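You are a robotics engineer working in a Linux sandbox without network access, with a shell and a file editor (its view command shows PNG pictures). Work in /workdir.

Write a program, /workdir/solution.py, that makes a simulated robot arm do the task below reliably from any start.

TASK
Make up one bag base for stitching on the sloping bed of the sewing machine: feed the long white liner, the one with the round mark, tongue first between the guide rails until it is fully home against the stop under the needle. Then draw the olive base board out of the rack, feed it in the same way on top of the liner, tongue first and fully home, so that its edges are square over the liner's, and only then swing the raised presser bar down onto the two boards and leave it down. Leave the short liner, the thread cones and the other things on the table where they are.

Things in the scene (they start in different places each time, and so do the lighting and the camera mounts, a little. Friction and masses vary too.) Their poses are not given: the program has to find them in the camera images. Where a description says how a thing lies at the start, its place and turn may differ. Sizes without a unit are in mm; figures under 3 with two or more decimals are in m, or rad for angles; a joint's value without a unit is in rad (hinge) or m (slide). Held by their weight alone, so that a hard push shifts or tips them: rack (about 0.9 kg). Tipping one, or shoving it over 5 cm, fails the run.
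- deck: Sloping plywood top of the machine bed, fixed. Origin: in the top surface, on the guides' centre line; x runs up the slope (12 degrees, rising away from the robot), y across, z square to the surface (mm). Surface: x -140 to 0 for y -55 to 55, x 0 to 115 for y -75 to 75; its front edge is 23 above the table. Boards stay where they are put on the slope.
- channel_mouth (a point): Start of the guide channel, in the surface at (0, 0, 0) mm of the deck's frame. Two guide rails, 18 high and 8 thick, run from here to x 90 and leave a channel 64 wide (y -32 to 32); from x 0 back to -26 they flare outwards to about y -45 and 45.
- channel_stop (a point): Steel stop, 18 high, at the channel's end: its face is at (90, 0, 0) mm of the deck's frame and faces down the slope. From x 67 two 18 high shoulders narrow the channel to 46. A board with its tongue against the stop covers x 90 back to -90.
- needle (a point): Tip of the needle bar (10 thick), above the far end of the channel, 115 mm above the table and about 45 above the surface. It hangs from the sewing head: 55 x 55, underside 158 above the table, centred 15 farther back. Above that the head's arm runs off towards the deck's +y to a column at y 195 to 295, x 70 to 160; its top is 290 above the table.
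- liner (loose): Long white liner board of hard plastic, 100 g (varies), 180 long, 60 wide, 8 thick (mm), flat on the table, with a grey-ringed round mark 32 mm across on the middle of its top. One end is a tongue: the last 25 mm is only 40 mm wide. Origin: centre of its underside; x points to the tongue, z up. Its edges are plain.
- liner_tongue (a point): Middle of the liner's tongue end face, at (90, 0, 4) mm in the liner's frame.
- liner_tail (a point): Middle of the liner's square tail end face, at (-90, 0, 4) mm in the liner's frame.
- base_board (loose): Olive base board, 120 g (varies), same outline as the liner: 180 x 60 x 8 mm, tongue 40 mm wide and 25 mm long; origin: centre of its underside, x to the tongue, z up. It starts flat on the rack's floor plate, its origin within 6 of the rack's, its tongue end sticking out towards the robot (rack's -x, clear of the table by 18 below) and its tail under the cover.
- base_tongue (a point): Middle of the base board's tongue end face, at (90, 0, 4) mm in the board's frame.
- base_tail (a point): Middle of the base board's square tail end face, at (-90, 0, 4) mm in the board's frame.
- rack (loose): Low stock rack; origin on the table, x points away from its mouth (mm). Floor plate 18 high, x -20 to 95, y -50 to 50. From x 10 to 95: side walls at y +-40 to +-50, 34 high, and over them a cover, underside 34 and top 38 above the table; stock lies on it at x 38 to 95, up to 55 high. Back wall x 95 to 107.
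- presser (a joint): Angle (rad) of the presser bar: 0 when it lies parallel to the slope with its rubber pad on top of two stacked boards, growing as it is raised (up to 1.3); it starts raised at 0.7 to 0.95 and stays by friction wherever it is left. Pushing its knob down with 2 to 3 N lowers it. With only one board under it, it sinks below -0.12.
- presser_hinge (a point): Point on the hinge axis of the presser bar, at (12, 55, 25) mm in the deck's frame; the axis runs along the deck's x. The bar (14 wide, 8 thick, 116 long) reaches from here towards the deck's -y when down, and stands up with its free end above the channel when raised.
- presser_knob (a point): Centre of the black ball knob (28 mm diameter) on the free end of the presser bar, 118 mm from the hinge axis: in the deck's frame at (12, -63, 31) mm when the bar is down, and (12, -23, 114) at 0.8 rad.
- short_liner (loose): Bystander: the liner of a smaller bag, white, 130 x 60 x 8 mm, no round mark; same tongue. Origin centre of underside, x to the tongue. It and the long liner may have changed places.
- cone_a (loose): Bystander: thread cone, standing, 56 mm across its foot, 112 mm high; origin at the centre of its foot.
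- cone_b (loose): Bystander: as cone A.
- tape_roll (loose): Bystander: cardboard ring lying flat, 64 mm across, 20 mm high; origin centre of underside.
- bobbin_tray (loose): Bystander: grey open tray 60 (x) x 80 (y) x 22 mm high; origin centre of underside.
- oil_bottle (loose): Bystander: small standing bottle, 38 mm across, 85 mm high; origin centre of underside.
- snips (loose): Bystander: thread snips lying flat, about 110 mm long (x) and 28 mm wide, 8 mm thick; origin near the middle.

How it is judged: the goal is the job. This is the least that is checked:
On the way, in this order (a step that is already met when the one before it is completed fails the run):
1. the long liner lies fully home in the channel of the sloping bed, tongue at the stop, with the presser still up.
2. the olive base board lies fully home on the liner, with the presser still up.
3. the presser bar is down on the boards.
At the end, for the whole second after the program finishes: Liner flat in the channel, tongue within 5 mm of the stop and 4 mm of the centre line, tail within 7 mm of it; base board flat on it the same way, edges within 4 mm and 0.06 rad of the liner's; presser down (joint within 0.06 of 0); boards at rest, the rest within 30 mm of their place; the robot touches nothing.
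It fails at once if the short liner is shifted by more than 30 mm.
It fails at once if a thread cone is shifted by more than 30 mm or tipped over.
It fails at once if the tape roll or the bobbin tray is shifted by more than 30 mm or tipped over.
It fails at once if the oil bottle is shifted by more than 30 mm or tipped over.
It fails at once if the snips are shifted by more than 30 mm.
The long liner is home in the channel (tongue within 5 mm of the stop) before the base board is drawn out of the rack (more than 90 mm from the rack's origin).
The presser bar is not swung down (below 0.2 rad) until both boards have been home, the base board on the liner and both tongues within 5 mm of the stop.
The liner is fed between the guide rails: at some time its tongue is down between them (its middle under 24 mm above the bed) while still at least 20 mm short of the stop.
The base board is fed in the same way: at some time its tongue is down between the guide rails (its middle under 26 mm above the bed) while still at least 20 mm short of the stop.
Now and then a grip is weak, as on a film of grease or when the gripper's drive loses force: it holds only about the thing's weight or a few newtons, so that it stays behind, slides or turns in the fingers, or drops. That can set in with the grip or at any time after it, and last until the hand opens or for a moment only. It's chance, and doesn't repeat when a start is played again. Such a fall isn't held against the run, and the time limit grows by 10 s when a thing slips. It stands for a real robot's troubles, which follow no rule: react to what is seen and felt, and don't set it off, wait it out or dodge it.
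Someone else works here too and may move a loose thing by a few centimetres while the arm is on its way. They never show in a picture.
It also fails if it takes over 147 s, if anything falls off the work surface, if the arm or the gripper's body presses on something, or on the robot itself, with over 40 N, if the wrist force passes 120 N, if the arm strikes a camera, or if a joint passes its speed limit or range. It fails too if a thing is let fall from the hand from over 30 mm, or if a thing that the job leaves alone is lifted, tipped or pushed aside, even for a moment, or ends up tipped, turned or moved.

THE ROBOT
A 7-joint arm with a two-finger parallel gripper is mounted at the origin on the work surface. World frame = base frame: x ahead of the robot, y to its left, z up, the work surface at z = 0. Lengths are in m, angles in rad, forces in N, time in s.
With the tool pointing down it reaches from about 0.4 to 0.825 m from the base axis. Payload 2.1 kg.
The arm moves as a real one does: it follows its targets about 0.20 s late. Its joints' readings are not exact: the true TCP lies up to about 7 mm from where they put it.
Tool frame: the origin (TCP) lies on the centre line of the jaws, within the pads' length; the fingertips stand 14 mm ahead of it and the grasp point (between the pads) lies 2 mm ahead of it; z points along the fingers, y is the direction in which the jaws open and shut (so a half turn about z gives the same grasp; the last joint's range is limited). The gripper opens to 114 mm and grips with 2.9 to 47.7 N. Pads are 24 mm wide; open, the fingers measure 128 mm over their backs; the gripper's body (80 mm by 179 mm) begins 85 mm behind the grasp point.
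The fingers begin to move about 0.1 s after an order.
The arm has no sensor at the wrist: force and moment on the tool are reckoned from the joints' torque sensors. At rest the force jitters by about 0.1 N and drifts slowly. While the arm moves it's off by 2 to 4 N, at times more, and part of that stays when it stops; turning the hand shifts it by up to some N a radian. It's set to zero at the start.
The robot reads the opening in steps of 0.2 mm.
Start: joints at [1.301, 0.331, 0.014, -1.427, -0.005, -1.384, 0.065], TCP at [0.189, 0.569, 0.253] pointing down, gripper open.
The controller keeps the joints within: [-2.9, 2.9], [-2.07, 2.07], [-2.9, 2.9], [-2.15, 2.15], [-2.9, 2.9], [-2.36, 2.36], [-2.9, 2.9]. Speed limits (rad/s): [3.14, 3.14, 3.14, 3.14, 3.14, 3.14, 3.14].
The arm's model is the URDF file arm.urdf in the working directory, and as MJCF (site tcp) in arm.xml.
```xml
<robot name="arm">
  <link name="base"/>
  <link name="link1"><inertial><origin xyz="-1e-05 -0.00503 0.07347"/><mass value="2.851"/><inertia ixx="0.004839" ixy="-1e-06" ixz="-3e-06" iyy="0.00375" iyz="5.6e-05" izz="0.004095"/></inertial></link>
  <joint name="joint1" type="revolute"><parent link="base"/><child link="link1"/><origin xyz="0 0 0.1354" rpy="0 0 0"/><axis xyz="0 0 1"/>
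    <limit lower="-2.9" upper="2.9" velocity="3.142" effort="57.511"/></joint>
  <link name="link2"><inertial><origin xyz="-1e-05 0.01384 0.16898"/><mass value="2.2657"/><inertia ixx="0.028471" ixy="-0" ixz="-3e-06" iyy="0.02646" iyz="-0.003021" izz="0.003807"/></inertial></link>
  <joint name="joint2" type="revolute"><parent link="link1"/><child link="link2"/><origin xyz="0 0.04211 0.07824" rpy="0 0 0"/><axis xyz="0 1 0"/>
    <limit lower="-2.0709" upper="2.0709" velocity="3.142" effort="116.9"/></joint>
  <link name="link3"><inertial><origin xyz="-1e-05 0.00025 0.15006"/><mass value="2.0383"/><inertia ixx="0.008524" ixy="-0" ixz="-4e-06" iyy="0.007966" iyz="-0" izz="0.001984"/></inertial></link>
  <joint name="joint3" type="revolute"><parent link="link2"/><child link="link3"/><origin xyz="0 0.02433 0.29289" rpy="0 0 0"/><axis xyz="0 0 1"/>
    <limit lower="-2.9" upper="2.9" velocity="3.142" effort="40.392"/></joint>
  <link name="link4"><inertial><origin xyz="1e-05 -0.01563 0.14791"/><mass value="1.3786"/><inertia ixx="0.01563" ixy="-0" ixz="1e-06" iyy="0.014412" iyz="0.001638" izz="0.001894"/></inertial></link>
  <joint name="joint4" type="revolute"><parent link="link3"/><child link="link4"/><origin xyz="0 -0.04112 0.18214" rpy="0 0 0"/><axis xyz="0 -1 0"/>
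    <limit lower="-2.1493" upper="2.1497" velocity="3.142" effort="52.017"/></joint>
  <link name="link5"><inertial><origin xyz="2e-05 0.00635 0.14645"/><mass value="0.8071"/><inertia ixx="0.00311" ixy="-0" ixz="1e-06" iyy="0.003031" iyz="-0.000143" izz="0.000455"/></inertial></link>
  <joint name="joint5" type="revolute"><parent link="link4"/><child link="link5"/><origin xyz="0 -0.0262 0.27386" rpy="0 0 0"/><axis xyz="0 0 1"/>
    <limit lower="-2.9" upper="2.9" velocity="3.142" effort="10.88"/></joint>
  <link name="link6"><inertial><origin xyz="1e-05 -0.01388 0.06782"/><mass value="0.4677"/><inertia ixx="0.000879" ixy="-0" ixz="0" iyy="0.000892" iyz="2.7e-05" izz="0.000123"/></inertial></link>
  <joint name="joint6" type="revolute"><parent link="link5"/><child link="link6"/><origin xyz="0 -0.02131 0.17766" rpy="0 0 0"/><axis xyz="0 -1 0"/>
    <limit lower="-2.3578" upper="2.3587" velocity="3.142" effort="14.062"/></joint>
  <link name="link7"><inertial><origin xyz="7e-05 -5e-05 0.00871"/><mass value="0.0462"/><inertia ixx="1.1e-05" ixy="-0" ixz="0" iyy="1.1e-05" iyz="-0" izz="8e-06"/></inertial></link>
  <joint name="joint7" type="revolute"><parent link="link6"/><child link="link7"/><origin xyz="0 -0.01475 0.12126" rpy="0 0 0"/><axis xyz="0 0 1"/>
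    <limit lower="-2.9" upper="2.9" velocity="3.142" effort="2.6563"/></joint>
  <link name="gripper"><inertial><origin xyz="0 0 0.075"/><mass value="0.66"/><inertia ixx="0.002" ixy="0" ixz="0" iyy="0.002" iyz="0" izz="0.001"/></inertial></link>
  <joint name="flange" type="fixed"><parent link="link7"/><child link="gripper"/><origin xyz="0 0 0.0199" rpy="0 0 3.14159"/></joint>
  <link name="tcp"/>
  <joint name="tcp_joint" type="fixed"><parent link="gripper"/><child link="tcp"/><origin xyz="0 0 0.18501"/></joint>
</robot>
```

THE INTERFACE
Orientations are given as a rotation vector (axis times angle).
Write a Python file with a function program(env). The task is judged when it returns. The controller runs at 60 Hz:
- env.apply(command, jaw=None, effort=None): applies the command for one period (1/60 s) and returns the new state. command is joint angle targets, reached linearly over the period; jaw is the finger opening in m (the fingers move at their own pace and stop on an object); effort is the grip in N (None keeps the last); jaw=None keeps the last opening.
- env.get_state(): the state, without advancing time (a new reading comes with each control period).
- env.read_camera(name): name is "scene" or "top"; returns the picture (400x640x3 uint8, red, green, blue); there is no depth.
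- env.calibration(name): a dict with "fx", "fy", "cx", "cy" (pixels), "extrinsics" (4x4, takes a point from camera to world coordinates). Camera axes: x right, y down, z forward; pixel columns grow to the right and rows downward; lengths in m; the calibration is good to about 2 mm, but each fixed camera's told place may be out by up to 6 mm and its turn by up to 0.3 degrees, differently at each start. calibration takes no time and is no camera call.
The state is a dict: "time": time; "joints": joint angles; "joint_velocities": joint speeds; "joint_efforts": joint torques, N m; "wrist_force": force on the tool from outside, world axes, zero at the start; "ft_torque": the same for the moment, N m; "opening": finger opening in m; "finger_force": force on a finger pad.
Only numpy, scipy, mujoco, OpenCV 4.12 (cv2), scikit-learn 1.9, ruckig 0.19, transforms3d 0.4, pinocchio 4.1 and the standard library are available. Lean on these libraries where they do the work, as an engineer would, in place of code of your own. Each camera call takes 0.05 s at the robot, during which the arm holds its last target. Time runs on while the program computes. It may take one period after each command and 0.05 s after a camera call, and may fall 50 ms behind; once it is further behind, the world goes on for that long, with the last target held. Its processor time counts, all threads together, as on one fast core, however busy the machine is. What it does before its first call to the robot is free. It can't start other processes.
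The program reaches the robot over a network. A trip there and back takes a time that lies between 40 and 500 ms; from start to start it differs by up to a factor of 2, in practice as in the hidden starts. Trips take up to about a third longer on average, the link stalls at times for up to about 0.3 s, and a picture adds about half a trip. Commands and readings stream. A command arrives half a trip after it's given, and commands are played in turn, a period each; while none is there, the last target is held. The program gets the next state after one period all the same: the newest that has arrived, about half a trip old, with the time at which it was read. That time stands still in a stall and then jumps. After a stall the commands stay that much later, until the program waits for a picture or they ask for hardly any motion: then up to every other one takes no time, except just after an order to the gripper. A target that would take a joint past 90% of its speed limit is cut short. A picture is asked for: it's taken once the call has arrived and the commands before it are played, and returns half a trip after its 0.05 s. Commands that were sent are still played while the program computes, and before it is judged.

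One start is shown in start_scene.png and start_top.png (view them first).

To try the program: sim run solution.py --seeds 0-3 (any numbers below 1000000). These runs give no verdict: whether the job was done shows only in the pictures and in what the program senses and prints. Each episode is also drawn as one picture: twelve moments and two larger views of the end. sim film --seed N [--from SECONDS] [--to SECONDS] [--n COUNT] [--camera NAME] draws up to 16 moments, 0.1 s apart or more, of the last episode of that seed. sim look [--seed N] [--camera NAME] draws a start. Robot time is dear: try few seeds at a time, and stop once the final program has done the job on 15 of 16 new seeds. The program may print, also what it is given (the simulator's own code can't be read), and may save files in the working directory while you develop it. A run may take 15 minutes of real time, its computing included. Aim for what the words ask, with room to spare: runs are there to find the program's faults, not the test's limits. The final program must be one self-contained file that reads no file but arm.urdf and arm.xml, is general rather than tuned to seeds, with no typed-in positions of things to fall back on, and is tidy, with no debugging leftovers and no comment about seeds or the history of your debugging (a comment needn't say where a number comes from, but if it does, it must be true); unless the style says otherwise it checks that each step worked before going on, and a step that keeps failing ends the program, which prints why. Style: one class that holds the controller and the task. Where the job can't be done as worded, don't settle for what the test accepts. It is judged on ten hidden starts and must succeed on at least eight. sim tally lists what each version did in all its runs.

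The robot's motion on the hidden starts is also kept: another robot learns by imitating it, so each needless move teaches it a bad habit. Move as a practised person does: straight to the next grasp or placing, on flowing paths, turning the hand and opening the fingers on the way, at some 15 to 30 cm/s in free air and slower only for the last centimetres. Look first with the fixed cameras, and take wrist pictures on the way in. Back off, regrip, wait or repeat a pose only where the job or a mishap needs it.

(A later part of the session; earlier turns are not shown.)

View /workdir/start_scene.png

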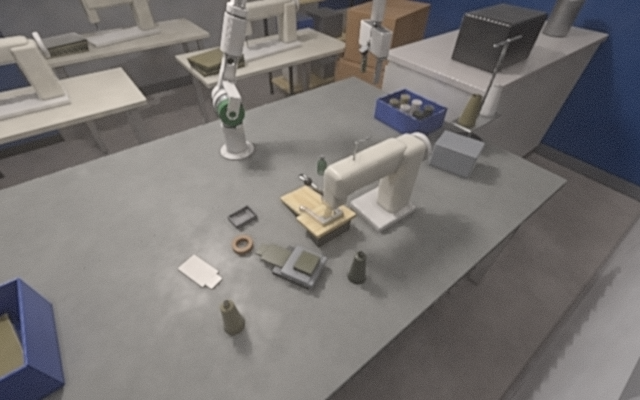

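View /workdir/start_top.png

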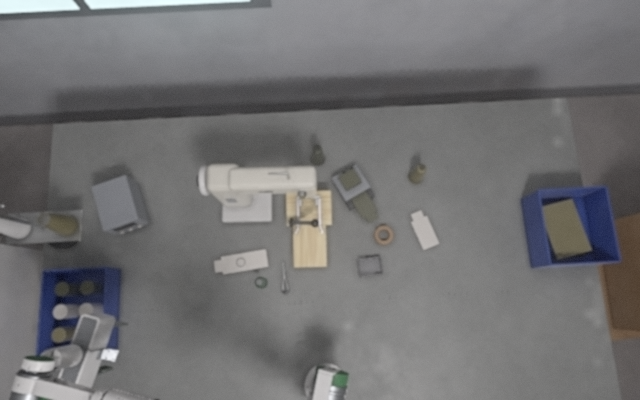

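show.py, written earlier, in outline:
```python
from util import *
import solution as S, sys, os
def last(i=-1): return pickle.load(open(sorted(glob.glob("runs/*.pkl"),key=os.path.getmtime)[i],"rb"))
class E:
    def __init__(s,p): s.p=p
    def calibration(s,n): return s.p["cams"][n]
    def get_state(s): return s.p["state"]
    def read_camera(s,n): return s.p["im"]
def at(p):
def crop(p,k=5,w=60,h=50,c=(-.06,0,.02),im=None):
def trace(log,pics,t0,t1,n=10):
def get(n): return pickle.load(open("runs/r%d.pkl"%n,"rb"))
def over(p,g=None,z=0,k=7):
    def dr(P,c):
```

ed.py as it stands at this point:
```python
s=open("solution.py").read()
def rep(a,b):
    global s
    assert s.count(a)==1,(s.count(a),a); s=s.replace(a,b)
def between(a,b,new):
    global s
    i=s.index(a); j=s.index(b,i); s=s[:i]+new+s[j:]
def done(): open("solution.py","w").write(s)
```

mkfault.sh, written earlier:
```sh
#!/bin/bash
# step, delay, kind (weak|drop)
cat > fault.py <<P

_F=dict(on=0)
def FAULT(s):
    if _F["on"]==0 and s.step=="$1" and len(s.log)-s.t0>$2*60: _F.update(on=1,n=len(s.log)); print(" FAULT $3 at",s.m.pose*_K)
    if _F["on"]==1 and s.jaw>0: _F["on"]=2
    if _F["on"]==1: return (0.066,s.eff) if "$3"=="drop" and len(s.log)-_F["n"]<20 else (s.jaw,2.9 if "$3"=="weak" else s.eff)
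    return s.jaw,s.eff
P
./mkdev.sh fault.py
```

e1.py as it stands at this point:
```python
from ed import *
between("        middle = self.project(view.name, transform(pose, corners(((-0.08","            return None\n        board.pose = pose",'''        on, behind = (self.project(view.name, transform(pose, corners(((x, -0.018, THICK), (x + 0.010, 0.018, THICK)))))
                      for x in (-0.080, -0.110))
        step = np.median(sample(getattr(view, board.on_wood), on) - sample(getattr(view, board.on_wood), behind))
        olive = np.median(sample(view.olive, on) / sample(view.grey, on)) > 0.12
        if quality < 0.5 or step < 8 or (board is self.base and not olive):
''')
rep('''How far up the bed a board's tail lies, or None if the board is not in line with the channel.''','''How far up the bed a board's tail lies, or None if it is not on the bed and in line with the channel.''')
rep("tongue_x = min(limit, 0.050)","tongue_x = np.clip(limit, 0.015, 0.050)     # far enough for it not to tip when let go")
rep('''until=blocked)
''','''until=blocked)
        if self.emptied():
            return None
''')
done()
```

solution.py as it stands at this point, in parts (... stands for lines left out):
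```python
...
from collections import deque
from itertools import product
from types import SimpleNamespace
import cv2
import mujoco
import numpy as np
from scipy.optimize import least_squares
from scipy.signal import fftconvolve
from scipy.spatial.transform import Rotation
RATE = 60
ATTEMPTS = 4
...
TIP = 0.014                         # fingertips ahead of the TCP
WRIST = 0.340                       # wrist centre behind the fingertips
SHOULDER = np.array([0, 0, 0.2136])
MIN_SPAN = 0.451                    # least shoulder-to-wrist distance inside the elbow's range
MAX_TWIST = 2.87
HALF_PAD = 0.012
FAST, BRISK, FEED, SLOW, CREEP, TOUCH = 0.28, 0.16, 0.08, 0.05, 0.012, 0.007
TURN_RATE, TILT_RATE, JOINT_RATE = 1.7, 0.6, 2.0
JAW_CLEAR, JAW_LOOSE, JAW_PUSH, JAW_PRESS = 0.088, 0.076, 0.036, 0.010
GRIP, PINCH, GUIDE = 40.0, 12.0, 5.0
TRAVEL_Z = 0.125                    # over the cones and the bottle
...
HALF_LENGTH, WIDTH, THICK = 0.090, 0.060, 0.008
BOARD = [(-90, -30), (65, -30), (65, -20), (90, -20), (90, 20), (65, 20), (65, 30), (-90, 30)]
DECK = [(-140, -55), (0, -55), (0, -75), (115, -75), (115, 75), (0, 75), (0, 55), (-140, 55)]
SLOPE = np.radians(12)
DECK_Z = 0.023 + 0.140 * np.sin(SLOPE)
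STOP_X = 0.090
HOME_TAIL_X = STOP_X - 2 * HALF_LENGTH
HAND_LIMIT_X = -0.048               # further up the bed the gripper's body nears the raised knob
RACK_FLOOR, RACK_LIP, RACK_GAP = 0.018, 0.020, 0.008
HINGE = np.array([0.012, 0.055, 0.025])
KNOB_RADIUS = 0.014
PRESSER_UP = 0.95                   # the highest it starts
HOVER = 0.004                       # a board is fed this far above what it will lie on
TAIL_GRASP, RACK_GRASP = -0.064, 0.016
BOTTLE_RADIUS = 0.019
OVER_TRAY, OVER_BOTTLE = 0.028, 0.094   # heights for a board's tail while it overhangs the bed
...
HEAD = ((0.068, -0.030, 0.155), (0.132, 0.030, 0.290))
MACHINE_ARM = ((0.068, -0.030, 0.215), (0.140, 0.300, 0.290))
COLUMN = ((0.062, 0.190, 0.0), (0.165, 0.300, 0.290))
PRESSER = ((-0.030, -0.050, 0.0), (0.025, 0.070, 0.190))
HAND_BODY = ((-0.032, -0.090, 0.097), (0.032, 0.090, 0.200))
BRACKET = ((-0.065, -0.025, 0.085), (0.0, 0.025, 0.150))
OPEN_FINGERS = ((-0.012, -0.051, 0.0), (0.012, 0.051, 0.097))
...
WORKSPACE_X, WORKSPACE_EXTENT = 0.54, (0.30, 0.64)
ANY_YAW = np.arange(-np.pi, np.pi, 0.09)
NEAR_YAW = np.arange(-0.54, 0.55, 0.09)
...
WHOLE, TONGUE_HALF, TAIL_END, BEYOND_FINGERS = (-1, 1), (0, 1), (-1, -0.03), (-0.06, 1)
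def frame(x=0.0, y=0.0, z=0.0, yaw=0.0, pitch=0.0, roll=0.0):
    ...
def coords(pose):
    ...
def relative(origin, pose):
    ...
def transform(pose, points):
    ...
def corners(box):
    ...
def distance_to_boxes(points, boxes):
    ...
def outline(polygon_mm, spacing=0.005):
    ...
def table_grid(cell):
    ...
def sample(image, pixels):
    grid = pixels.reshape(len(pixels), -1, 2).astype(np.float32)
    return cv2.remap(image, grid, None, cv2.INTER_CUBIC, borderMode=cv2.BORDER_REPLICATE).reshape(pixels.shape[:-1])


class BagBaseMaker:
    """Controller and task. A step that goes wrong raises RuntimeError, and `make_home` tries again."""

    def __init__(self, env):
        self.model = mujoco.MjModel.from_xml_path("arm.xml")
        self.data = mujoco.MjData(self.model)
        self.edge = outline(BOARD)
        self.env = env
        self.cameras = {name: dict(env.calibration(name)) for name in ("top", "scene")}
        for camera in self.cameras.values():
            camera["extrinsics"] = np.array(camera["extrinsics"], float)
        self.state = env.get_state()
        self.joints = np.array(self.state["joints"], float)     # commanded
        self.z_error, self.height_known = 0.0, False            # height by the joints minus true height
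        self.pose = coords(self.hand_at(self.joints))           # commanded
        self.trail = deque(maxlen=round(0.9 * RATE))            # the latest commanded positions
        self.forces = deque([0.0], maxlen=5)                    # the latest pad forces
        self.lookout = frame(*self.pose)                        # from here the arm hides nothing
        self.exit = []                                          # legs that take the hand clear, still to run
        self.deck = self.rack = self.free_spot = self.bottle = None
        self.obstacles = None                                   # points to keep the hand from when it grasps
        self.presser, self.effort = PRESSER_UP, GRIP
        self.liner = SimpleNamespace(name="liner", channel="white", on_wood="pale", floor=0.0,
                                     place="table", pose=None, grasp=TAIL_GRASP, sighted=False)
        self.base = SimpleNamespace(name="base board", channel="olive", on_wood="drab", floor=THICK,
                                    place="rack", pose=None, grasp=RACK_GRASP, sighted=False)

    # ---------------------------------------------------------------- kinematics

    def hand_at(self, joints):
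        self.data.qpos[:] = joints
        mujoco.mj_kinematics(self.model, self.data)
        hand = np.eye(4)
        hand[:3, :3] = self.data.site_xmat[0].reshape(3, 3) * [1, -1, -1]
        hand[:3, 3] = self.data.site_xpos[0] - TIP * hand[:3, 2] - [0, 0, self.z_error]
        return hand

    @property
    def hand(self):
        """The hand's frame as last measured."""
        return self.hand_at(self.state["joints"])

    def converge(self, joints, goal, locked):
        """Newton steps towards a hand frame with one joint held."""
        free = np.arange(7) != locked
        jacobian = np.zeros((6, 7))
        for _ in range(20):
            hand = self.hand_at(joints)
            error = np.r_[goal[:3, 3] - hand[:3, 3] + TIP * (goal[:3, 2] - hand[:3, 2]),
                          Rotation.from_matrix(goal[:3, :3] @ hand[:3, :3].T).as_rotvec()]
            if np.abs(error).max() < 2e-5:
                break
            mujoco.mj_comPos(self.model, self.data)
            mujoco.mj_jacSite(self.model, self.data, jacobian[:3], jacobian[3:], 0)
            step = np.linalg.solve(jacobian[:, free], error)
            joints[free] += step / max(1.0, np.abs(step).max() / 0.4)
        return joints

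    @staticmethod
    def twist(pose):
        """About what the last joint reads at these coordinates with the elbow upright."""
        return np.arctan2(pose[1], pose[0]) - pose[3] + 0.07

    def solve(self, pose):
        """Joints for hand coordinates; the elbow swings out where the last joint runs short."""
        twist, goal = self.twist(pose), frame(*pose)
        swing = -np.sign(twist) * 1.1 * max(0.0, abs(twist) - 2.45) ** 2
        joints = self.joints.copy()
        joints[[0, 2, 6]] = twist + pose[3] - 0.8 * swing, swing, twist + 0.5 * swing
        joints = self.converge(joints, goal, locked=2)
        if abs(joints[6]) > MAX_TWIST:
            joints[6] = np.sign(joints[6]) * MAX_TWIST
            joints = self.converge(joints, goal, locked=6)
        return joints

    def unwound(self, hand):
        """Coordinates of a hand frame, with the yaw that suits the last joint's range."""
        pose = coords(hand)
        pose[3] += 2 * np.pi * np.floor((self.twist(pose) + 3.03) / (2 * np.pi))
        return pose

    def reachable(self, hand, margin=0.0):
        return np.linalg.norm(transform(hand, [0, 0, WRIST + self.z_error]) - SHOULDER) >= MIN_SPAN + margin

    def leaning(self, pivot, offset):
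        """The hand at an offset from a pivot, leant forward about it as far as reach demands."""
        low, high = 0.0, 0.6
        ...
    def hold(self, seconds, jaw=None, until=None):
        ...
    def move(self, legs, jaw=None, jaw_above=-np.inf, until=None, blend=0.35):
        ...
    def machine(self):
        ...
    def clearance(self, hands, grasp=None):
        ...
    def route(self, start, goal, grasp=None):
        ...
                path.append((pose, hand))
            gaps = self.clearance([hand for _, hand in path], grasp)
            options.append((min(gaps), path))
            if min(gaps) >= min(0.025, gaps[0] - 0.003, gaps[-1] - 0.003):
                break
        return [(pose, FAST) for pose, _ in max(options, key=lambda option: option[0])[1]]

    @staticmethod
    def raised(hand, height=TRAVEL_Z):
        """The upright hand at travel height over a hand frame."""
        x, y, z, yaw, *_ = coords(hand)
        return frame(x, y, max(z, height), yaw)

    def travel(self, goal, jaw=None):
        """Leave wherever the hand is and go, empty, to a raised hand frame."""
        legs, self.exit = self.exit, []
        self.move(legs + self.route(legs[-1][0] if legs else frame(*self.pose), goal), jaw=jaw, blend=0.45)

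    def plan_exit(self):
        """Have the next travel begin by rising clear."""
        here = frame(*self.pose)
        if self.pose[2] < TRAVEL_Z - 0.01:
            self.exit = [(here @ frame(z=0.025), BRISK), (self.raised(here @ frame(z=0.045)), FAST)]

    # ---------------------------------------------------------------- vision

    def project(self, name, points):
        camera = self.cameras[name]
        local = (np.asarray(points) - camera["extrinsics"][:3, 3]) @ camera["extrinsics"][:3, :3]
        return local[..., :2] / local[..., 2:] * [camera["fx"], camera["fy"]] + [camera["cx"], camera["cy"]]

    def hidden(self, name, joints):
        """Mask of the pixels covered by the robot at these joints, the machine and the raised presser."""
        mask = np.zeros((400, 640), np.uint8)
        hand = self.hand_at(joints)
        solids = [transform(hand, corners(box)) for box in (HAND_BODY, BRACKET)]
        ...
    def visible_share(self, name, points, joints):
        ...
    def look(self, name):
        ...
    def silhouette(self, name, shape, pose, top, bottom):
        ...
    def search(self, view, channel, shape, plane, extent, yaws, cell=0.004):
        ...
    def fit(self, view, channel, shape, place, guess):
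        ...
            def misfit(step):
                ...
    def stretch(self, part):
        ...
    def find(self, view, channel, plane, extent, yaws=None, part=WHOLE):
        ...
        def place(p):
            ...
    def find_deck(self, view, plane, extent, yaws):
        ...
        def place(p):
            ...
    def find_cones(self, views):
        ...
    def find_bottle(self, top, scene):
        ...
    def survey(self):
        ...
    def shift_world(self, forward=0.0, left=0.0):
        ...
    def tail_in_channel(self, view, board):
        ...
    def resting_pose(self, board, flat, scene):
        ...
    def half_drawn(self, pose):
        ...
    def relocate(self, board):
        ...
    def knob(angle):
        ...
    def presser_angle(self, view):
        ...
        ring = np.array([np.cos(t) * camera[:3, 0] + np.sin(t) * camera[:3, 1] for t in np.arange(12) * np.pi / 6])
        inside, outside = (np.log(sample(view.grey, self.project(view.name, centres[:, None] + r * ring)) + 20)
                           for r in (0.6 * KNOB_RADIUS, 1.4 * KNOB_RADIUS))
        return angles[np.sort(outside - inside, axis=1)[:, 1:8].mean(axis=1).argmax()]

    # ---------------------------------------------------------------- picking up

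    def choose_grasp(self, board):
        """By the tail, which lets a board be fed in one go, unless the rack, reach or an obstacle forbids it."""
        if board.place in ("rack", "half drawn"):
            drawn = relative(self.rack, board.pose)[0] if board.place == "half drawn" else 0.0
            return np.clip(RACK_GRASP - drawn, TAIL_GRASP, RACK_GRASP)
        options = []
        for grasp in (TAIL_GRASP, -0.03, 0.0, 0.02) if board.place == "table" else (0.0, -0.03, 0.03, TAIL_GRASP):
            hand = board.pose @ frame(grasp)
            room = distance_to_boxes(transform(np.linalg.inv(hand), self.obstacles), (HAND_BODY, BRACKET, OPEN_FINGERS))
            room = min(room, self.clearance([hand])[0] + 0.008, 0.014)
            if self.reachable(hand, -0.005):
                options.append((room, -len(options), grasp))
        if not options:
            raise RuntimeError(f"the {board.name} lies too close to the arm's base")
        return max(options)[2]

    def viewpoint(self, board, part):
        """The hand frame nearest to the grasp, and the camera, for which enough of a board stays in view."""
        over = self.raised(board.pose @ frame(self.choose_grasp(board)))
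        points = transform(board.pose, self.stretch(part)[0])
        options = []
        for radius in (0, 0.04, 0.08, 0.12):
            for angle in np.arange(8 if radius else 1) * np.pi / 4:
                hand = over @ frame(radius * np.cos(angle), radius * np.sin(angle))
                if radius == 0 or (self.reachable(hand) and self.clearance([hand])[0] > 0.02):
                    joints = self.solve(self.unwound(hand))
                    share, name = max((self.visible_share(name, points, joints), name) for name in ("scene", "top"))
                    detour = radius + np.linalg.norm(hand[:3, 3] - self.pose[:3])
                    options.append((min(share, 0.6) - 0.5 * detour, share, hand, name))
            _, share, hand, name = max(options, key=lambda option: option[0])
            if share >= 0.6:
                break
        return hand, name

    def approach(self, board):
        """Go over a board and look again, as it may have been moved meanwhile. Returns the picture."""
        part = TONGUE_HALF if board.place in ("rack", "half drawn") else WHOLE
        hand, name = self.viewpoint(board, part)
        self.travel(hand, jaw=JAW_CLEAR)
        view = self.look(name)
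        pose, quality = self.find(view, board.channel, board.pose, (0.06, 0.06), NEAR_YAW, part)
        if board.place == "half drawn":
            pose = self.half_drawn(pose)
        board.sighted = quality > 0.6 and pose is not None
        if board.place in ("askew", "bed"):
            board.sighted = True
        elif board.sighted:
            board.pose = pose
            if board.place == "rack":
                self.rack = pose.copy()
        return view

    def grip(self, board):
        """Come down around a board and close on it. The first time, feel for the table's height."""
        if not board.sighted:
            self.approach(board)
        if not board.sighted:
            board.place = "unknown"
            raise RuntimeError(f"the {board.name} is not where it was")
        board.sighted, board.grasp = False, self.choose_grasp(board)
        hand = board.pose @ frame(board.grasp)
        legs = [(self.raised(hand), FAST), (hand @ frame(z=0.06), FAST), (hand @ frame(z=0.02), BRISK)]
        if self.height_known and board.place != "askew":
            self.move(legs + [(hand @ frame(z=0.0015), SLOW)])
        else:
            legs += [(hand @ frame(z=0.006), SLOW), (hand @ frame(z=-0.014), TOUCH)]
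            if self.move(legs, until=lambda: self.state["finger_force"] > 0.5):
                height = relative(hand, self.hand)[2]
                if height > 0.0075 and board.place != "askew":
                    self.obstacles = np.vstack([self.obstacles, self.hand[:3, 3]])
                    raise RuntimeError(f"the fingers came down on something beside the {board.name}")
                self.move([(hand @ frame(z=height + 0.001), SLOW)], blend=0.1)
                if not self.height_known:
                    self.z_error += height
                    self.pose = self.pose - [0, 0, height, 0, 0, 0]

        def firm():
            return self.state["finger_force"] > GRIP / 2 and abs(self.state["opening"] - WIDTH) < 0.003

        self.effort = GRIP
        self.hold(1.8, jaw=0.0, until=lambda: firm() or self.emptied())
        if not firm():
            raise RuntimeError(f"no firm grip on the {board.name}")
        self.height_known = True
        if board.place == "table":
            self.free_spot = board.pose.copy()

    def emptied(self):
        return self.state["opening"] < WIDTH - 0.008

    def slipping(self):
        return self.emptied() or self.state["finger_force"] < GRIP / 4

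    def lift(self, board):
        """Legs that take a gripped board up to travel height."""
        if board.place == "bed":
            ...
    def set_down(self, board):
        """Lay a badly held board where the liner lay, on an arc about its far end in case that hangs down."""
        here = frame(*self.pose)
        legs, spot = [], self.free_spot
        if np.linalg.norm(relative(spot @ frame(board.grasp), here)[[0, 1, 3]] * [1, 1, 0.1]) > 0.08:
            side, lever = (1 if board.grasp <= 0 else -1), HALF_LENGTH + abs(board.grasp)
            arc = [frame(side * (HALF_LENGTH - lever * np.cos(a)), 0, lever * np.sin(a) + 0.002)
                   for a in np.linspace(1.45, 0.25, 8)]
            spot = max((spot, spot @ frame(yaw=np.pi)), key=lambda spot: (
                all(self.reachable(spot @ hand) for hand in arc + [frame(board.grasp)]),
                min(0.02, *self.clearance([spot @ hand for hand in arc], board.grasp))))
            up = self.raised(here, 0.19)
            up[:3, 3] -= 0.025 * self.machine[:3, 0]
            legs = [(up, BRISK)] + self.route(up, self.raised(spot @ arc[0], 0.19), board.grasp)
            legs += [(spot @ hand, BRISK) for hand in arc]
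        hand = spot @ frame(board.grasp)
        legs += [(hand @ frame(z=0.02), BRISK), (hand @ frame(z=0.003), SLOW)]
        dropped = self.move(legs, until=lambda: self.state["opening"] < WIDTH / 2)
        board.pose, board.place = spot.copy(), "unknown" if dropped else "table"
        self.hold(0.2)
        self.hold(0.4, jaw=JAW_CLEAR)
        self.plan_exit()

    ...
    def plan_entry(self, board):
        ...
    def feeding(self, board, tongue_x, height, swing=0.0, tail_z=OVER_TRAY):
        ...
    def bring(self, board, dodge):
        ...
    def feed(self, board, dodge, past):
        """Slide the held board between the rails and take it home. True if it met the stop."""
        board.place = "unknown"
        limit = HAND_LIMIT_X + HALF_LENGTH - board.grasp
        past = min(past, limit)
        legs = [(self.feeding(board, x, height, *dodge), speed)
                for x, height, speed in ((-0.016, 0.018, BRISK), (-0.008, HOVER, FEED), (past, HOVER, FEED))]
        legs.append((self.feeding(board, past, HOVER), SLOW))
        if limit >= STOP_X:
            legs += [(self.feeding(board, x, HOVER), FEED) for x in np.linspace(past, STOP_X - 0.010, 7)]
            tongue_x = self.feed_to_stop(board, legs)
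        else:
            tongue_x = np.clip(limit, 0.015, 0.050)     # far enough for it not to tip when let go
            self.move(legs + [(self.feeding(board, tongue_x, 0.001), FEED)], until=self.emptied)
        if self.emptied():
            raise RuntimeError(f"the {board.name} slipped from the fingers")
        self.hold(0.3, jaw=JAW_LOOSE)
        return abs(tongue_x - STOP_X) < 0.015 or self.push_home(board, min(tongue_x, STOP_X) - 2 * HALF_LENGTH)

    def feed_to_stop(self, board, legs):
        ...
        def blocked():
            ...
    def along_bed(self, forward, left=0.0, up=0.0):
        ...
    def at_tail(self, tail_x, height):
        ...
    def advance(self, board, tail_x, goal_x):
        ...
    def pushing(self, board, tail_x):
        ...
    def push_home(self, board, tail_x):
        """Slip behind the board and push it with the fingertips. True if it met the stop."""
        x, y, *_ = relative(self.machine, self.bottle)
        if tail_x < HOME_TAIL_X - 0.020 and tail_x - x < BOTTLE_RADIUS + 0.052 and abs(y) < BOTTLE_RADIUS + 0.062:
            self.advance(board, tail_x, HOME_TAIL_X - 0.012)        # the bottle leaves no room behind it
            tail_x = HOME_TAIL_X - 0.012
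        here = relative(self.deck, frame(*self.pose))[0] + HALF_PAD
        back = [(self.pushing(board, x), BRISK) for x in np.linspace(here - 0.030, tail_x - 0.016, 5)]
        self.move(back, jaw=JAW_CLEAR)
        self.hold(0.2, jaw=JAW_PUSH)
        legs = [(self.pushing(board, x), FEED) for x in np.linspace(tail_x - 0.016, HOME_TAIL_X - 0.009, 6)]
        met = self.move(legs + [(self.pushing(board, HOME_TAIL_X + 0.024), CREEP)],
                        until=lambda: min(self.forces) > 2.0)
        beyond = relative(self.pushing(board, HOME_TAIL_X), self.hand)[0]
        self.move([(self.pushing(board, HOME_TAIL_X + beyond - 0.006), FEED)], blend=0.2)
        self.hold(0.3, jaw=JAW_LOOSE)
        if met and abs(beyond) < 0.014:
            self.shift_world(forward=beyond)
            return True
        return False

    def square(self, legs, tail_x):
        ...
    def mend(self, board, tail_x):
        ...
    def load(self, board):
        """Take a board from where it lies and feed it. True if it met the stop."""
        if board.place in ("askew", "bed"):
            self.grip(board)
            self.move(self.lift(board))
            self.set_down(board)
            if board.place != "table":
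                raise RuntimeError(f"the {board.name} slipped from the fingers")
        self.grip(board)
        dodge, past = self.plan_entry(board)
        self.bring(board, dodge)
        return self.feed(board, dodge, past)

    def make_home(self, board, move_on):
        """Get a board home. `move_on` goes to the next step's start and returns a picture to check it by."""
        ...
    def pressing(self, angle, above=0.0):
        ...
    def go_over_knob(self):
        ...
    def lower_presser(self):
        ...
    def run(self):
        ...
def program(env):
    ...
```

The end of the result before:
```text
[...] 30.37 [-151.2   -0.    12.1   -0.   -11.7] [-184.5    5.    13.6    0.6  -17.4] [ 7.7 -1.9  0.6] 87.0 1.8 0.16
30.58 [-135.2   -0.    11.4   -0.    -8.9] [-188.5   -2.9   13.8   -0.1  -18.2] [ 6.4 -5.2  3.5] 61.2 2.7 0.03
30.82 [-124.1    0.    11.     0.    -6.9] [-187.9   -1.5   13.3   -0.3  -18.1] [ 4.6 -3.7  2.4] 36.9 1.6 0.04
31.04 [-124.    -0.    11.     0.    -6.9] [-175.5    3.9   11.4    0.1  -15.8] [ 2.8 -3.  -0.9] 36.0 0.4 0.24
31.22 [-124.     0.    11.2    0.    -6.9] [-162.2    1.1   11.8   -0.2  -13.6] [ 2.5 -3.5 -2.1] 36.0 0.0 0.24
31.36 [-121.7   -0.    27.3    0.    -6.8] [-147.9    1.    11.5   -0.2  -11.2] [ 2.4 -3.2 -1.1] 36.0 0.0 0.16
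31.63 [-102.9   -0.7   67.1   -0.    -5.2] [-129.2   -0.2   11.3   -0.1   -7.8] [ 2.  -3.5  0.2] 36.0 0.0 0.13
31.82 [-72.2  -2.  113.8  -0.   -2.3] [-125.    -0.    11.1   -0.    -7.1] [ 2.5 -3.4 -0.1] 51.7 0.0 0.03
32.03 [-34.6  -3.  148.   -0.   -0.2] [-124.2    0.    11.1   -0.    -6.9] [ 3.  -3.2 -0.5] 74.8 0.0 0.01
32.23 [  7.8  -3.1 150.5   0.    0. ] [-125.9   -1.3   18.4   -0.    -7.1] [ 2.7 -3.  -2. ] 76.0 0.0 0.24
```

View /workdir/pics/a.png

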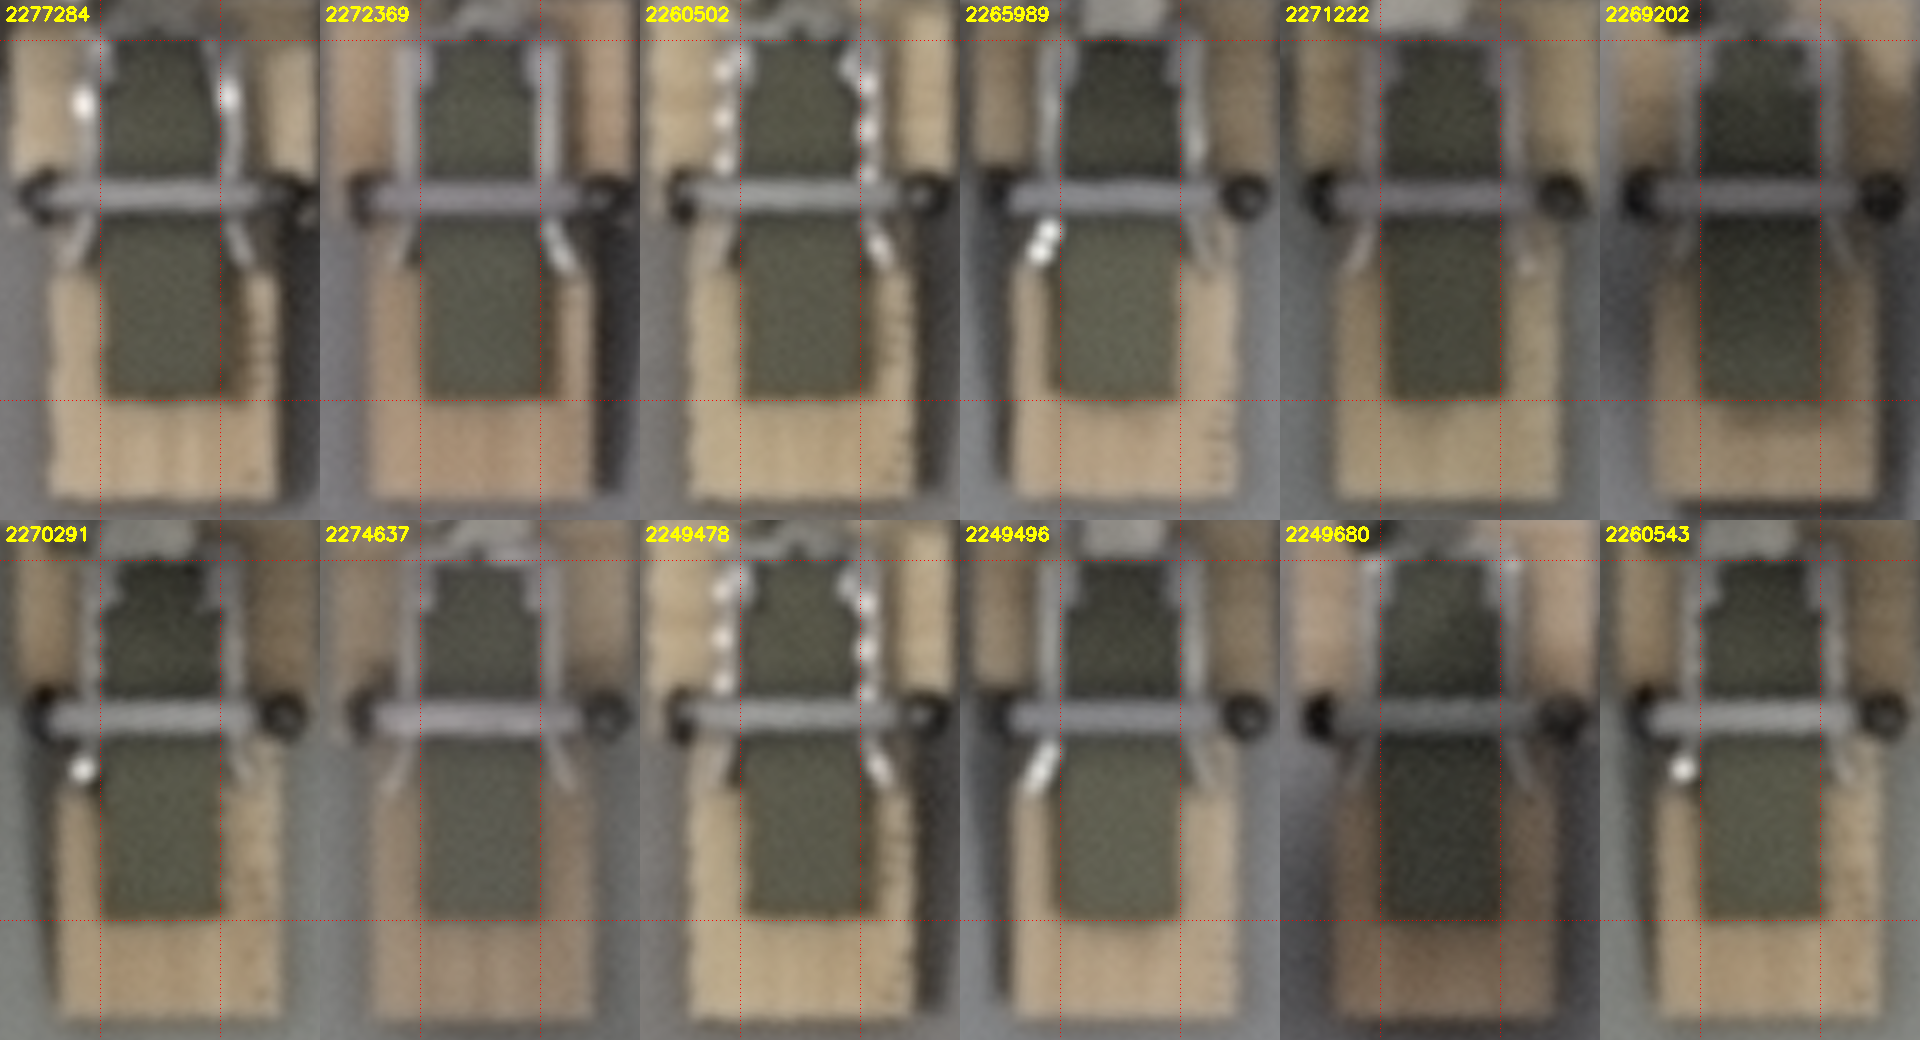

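```bash
cd /workdir && cat > c5.py <<'E'
from show import *
for f in sorted(glob.glob("runs/*.pkl"),key=os.path.getmtime)[-28:]:
    try: log,pics=pickle.load(open(f,"rb"))
    except Exception: continue
    out=[]
    for i,p in enumerate(pics[3:]):
        if "cams" not in p or p["deck"] is None: continue
        m=at(p); m.presser=.85; v=m.look(p["name"])
        for b in (m.liner,m.base):
            pose,q=m.find(v,b.on_wood,m.deck@S.frame(-.02,0,b.floor),(.028,.008),part=S.TAIL_END)
            P=lambda x0,x1:m.project(v.name,S.transform(pose,S.corners(((x0,-.018,.008),(x1,.018,.008)))))
            im=getattr(v,b.on_wood); c=np.median(S.sample(im,P(-.08,-.07))-S.sample(im,P(-.11,-.1)))
            if q>=.5: out.append("%s%s %.0f/%.2f"%(b.name[0],p["name"][0],c,c/np.median(S.sample(v.grey,P(-.11,-.1)))))
    print(f[6:13],"  ".join(out))
E
python c5.py
```

```text
2243548 ls 11/0.09  ls 19/0.14  ls 3/0.05  ls -3/-0.03  bs 23/0.17  ls -3/-0.03  bs 23/0.17
2245658 ls 1/0.00
2247608 ls 24/0.19  ls -4/-0.04  bs 17/0.13  ls -5/-0.04  bs 17/0.13
2247656 ls 32/0.21  bs 5/0.03  ls 8/0.11  bs 24/0.16  ls -3/-0.03  bs 24/0.17
2247673 ls 26/0.15  bs 5/0.03  ls 11/0.14  ls -8/-0.06  bs 26/0.16  ls -8/-0.06  bs 26/0.16
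2247966 ls 16/0.12  ls 18/0.14  bs 3/0.03  ls 4/0.06  bs 3/0.05  ls -4/-0.05  bs 22/0.17  ls -5/-0.05  bs 23/0.17
2249478 ls 24/0.16  bs 5/0.03  ls 10/0.16  ls -5/-0.04  bs 23/0.14  ls -5/-0.04  bs 23/0.15  bt 23/0.16
2249496 ls 21/0.15  ls 6/0.07  bs 19/0.14  bs 19/0.14  bt 21/0.16
2249542 ls 18/0.14  bs 4/0.03  ls 3/0.05  ls -4/-0.04  bs 23/0.17  ls -3/-0.03  bs 23/0.17  bt 20/0.17
2249680 ls 16/0.15  bs 4/0.04  ls 8/0.14  ls 0/0.00  bs 20/0.18  ls 0/0.00  bs 20/0.17  bt 18/0.19
2260502 ls 24/0.16  bs 5/0.03  ls 8/0.11  ls -7/-0.05  bs 23/0.14  ls -8/-0.06  bs 22/0.14  bt 23/0.15
2260517 ls 18/0.14  bs 3/0.02  ls 2/0.03  ls -4/-0.04  bs 23/0.17  ls -2/-0.03  bs 23/0.17  bt 19/0.16
2260543 ls 25/0.22  ls 15/0.14  ls -1/-0.01  bs 19/0.15  ls -2/-0.02  bs 20/0.15  lt -2/-0.02  bt 22/0.17
2262450 ls 23/0.14  ls 19/0.24  bs 5/0.05
2262482 ls 22/0.15  ls 8/0.09
2262548 ls 19/0.14  bs 4/0.03  ls 3/0.05
2265729 ls 23/0.14  ls 19/0.24  bs 4/0.04  ls 5/0.06
2265741 ls 18/0.14  bs 3/0.02  ls 1/0.02  bs 22/0.17  ls -3/-0.04  bs 23/0.17  bt 20/0.16
2265989 ls 22/0.15  ls 9/0.09  ls 4/0.04  bs 20/0.14  ls 4/0.03  bs 19/0.14  lt -4/-0.03  bt 21/0.16
2269202 ls 18/0.14  bs 3/0.02  ls 2/0.03  ls -4/-0.04  bs 23/0.17  ls -3/-0.03  bs 24/0.18  bt 20/0.17
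2270291 ls 25/0.23  ls 15/0.14  ls 1/0.01  bs 20/0.16  ls 0/0.00  bs 20/0.15  bt 22/0.17
2271222 ls 20/0.14  bs 2/0.02  ls 13/0.17  ls -0/-0.00  bs 18/0.14  ls 0/0.00  bs 19/0.14  bt 22/0.17
2272369 ls 31/0.20  bs 4/0.03  lt 33/0.23  bt 6/0.04  ls 31/0.21  bs 4/0.03  lt 33/0.23  bt 6/0.04  ls 31/0.20  bs 4/0.03  ls 23/0.29  bs -4/-0.05  lt 33/0.22  bt 6/0.04  ls 9/0.10  bs 3/0.04  ls -5/-0.04  bs 24/0.16  ls -6/-0.05  bs 24/0.17  lt -3/-0.03
2273358 lt 4/0.02  ls 1/0.01  ls 1/0.01  ls 1/0.00
2274637 ls 25/0.19  bs 2/0.01  lt 27/0.21  bt 3/0.02  ls 24/0.18  ls 25/0.19  lt 27/0.20  bt 3/0.02  ls 4/0.06  ls -2/-0.02  bs 17/0.13  ls -4/-0.03  bs 18/0.14  bt 17/0.14
2275470 
2276213 ls 23/0.14  ls 21/0.28  bs 4/0.05  ls 24/0.17  bs 3/0.02  lt 28/0.18  bt 6/0.04  ls 23/0.16
2277284 bs 3/0.02  ls 26/0.16  bs 4/0.02  lt 32/0.19  bt 5/0.03  lt 30/0.18  bt 7/0.04  lt 29/0.18  bt 7/0.04  ls 26/0.16  bs 3/0.02  lt 30/0.18  bt 7/0.04  ls 6/0.07  ls -4/-0.03  bs 27/0.16  ls -4/-0.04  bs 27/0.16  lt -7/-0.05  bt 26/0.16
```

```bash
cd /workdir && cat > e1.py <<'E'
from ed import *
between("        olive = np.median(sample(view.olive, on)","            return None\n        board.pose = pose",'''        if quality < 0.5 or step < 0.08 * np.median(sample(view.grey, behind)):
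''')
rep('''        if self.emptied():
            return None
''','''        self.check_held(board)
''')
rep('''until=self.emptied)
        if self.emptied():
            raise RuntimeError(f"the {board.name} slipped from the fingers")
''','''until=self.emptied)
            self.check_held(board)
''')
rep('''    def slipping(self):''','''    def check_held(self, board):
        if self.emptied():
            raise RuntimeError(f"the {board.name} slipped from the fingers")

    def slipping(self):''')
rep('''        self.move(back, jaw=JAW_CLEAR)
        self.hold(0.2, jaw=JAW_PUSH)
''','''        self.move(back, jaw=JAW_CLEAR, until=self.emptied)      # readings lag: these still cover the letting go
        self.check_held(board)
        self.effort = GUIDE
        self.hold(0.2, jaw=JAW_PUSH)
''')
rep("until=lambda: min(self.forces) > 2.0)","until=lambda: min(self.forces) > 2.0 and self.state[\"opening\"] < JAW_PUSH + 0.010)")
done()
E
python e1.py; python mock.py nom mend bed | grep -i "crash\|error\| 0 t"
./mkfault.sh "feed liner" 0.0 drop; cp dev.py fa.py; ./mkfault.sh "feed base board" 0.0 drop; cp dev.py fb.py; (sim run fa.py --seeds 10 > a.txt; sim run fb.py --seeds 0 > b.txt); cat a.txt b.txt | grep -v "bottle\|1 run"; sim tally | tail -3
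```

```text
nom 0 t37 v1.67 q4 2.137 q7 2.76 head 30  Both boards are home and the presser is down. 
mend 0 t71 v1.67 q4 2.139 q7 2.76 head 30  The liner is not home yet. The base board is not home yet. The base board is not home yet. The presser is not 
bed 0 t98 v1.69 q4 2.137 q7 2.76 head 9  The liner is not home yet. The base board is not home yet. Both boards are home and the presser is down. 
seed 10: ran (23.55 s, 0.3 s of it while the program computed)
  peaks (forces smoothed over 0.04 s; joint_speed as a share of its limit): {'wrist_N': 18.83, 'joint_speed': 0.56}
  printed:
     1.3 presser 0.88
     1.3 pic 1 top white [-153.7 -417.1  107.9] 1.00
     1.3 pic 1 top olive [  59.1 -199.9 -171.2] 1.00
     6.9 pic 2 scene white [-3.8 -0.7 -0. ] 1.00
     10.4 gripped table -64 z1.5 open 60.4
     15.1 pic 3 scene white [-4.2 13.9  2.9] 0.89
     FAULT drop at [393.4  97.3  74.5  -7.9   0.4   0. ]
    Trying again: the liner slipped from the fingers.
     20.4 pic 4 top pale [-8.2 14.1 -0. ] 0.69
     20.4 tail None
     20.4 pic 4 top white [-92.5  90.3   0.7] 0.99
     20.4 pic 4 top white [-52.9   9.2   7.7] 0.99
     20.4 pic 4 top pale [-52.8   9.1   7.5] 1.00
     20.4 relocated None bed [446.1  88.4  24.5  -0.2  11.9  -1.6]
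    Trying again: the liner lies too close to the arm's base.
    Trying again: the liner lies too close to the arm's base.
    Trying again: the liner lies too close to the arm's base.
    Stopped: the liner would not go home in 4 tries
    runs/r2279281.pkl deck [573.5  61.5  -7.9] qmax [214. 267.]
seed 10 drawn, picture: /workdir/pics/film_50_10.png
seed 0: ran (37.04 s, 0.26 s of it while the program computed)
  peaks (forces smoothed over 0.04 s; joint_speed as a share of its limit): {'wrist_N': 34.24, 'joint_speed': 0.57}
  printed:
     1.4 presser 0.78
     1.4 pic 1 top white [ 29.5 265.  -88.6] 1.00
     1.4 pic 1 top olive [  33.2 -261.4  177.1] 0.91
     4.7 pic 2 top white [0.7 0.1 0.1] 1.00
     8.3 gripped table -64 z1.6 open 59.7
     12.1 pic 3 scene white [ 5.  11.5  1. ] 0.91
     16.1 stop at 90.1 left 0.5
     20.0 pic 4 scene olive [-1.   3.9 -0.3] 0.98
     20.0 pic 4 scene pale [19.2 -1.9 -0. ] 0.85
     20.0 tail -90.8
     22.1 gripped rack 16 z1.6 open 59.5
     26.9 pic 5 scene olive [-9.2 -5.4  1.8] 0.88
     FAULT drop at [463.5  17.   70.7 -11.2   9.8  -0. ]
    Trying again: the base board slipped from the fingers.
     33.0 pic 6 top drab [12.4  5.5 -0. ] 0.50
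     33.0 tail None
     33.0 pic 6 top olive [-75.6 -61.5  39.2] 0.91
     33.0 pic 6 top olive [52.  12.  30.9] 0.00
     33.0 pic 6 top olive [-26.1 -37.8 -86.9] 0.42
     33.0 pic 6 top drab [  45.4  -10.2 -138. ] 0.35
     34.0 relocated None askew [461.5 -60.1  27.9  41.1  17.7   0. ]
    Trying again: the base board lies too close to the arm's base.
    Trying again: the base board lies too close to the arm's base.
    Trying again: the base board lies too close to the arm's base.
    Stopped: the base board would not go home in 4 tries
    runs/r2280110.pkl deck [570.1  -4.2 -11.2] qmax [214. 275.]
seed 0 drawn, picture: /workdir/pics/film_51_0.png
version 23, fa.py: 1 runs, on seeds 10; peak wrist force 19 N, highest fall 15 mm, largest shift of a thing to be left alone 0 mm
version 24, fb.py: 1 runs, on seeds 0; peak wrist force 34 N, highest fall 12 mm, largest shift of a thing to be left alone 0 mm
The program as it stands hasn't run.
```

```bash
cd /workdir && cat > e1.py <<'E'
from ed import *
rep("grasp=TAIL_GRASP, sighted","grasp=TAIL_GRASP, tilt=0.0, sighted")
rep("grasp=RACK_GRASP, sighted","grasp=RACK_GRASP, tilt=0.0, sighted")
between("    def choose_grasp(","    def viewpoint(",'''    @staticmethod
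    def grasping(grasp, tilt):
        """The hand's frame in a board's, tilted about the jaws' axis with no corner below the board."""
        return frame(grasp, 0, HALF_PAD * abs(np.sin(tilt)), pitch=tilt)

    def choose_grasp(self, board):
        """The grasp and its tilt: upright by the tail, to feed in one go, unless rack, reach or obstacles forbid it."""
        if board.place in ("rack", "half drawn"):
            drawn = relative(self.rack, board.pose)[0] if board.place == "half drawn" else 0.0
            return np.clip(RACK_GRASP - drawn, TAIL_GRASP, RACK_GRASP), 0.0
        grasps = (TAIL_GRASP, -0.03, 0.0, 0.02) if board.place == "table" else (0.0, -0.03, 0.03, TAIL_GRASP)
        options = []
        for tilt, grasp in product((0.0, -0.15, 0.15, -0.3, 0.3, -0.5, 0.5), grasps):
            hand = board.pose @ self.grasping(grasp, tilt)
            if self.reachable(hand, -0.005):
                obstacles = transform(np.linalg.inv(hand), self.obstacles)
                room = min(distance_to_boxes(obstacles, (HAND_BODY, BRACKET, OPEN_FINGERS)),
                           self.clearance([hand])[0] + 0.008, 0.014)
                options.append((tilt == 0, room, -len(options), grasp, tilt))
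        if not options:
            raise RuntimeError(f"the {board.name} lies too close to the arm's base")
        return max(options)[3:]

''')
rep("frame(self.choose_grasp(board)))","frame(self.choose_grasp(board)[0]))")
rep('''        board.sighted, board.grasp = False, self.choose_grasp(board)
        hand = board.pose @ frame(board.grasp)
''','''        board.sighted, (board.grasp, board.tilt) = False, self.choose_grasp(board)
        hand = board.pose @ self.grasping(board.grasp, board.tilt)
''')
rep('''        if board.place == "table":
            self.free_spot''','''        if board.place == "table" and board.tilt == 0:
            self.free_spot''')
rep("legs, spot = [], self.free_spot","legs, spot, held = [], self.free_spot, self.grasping(board.grasp, board.tilt)")
rep("relative(spot @ frame(board.grasp), here)","relative(spot @ held, here)")
rep('''            arc = [frame(side * (HALF_LENGTH - lever * np.cos(a)), 0, lever * np.sin(a) + 0.002)
''','''            arc = [frame(side * lever * (1 - np.cos(a)), 0, lever * np.sin(a) + 0.002) @ held
''')
rep("arc + [frame(board.grasp)]","arc + [held]")
rep('''        hand = spot @ frame(board.grasp)
        legs += [(hand @ frame(z=0.02), BRISK), (hand @ frame(z=0.003), SLOW)]''','''        legs += [(spot @ frame(z=0.02) @ held, BRISK), (spot @ frame(z=0.003) @ held, SLOW)]''')
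rep('''        if board.place in ("askew", "bed"):
            self.grip(board)
            self.move(self.lift(board))
            self.set_down(board)
            if board.place != "table":
                raise RuntimeError(f"the {board.name} slipped from the fingers")
        self.grip(board)
''','''        self.grip(board)
        if board.place in ("askew", "bed") or board.tilt:
            self.move(self.lift(board))
            self.set_down(board)
            if board.place != "table":
                raise RuntimeError(f"the {board.name} slipped from the fingers")
            self.grip(board)
''')
done()
E
python e1.py; python mock.py | cut -c1-120 | grep -v "v1.[0-9]* q4 2.\(0\|1[0-4]\)[0-9]* q7 2.[0-9]* head [0-9][0-9]  $"
```

```text
nom 0 t37 v1.67 q4 2.137 q7 2.76 head 30  Both boards are home and the presser is down. 
mend 0 t71 v1.67 q4 2.139 q7 2.76 head 30  The liner is not home yet. The base board is not home yet. The base board is 
weakL 0 t47 v1.72 q4 2.137 q7 2.76 head 4  Trying again: the grip on the liner gave way. Both boards are home and the pr
weakL 9 t47 v1.83 q4 2.131 q7 2.87 head 7  
weakB 0 t49 v1.67 q4 2.137 q7 2.76 head 12  Trying again: the grip on the base board gave way. Both boards are home and 
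dropL 0 t44 v1.67 q4 2.137 q7 2.76 head 30  Trying again: the liner slipped from the fingers. Both boards are home and t
dropB 0 t61 v1.67 q4 2.137 q7 2.78 head 4  Trying again: the base board slipped from the fingers. Both boards are home a
dropB 9 t60 v1.83 q4 2.132 q7 2.87 head 7  
bed 0 t98 v1.69 q4 2.137 q7 2.76 head 9  The liner is not home yet. The base board is not home yet. Both boards are home
bed 9 t98 v1.86 q4 2.132 q7 2.87 head 7
```

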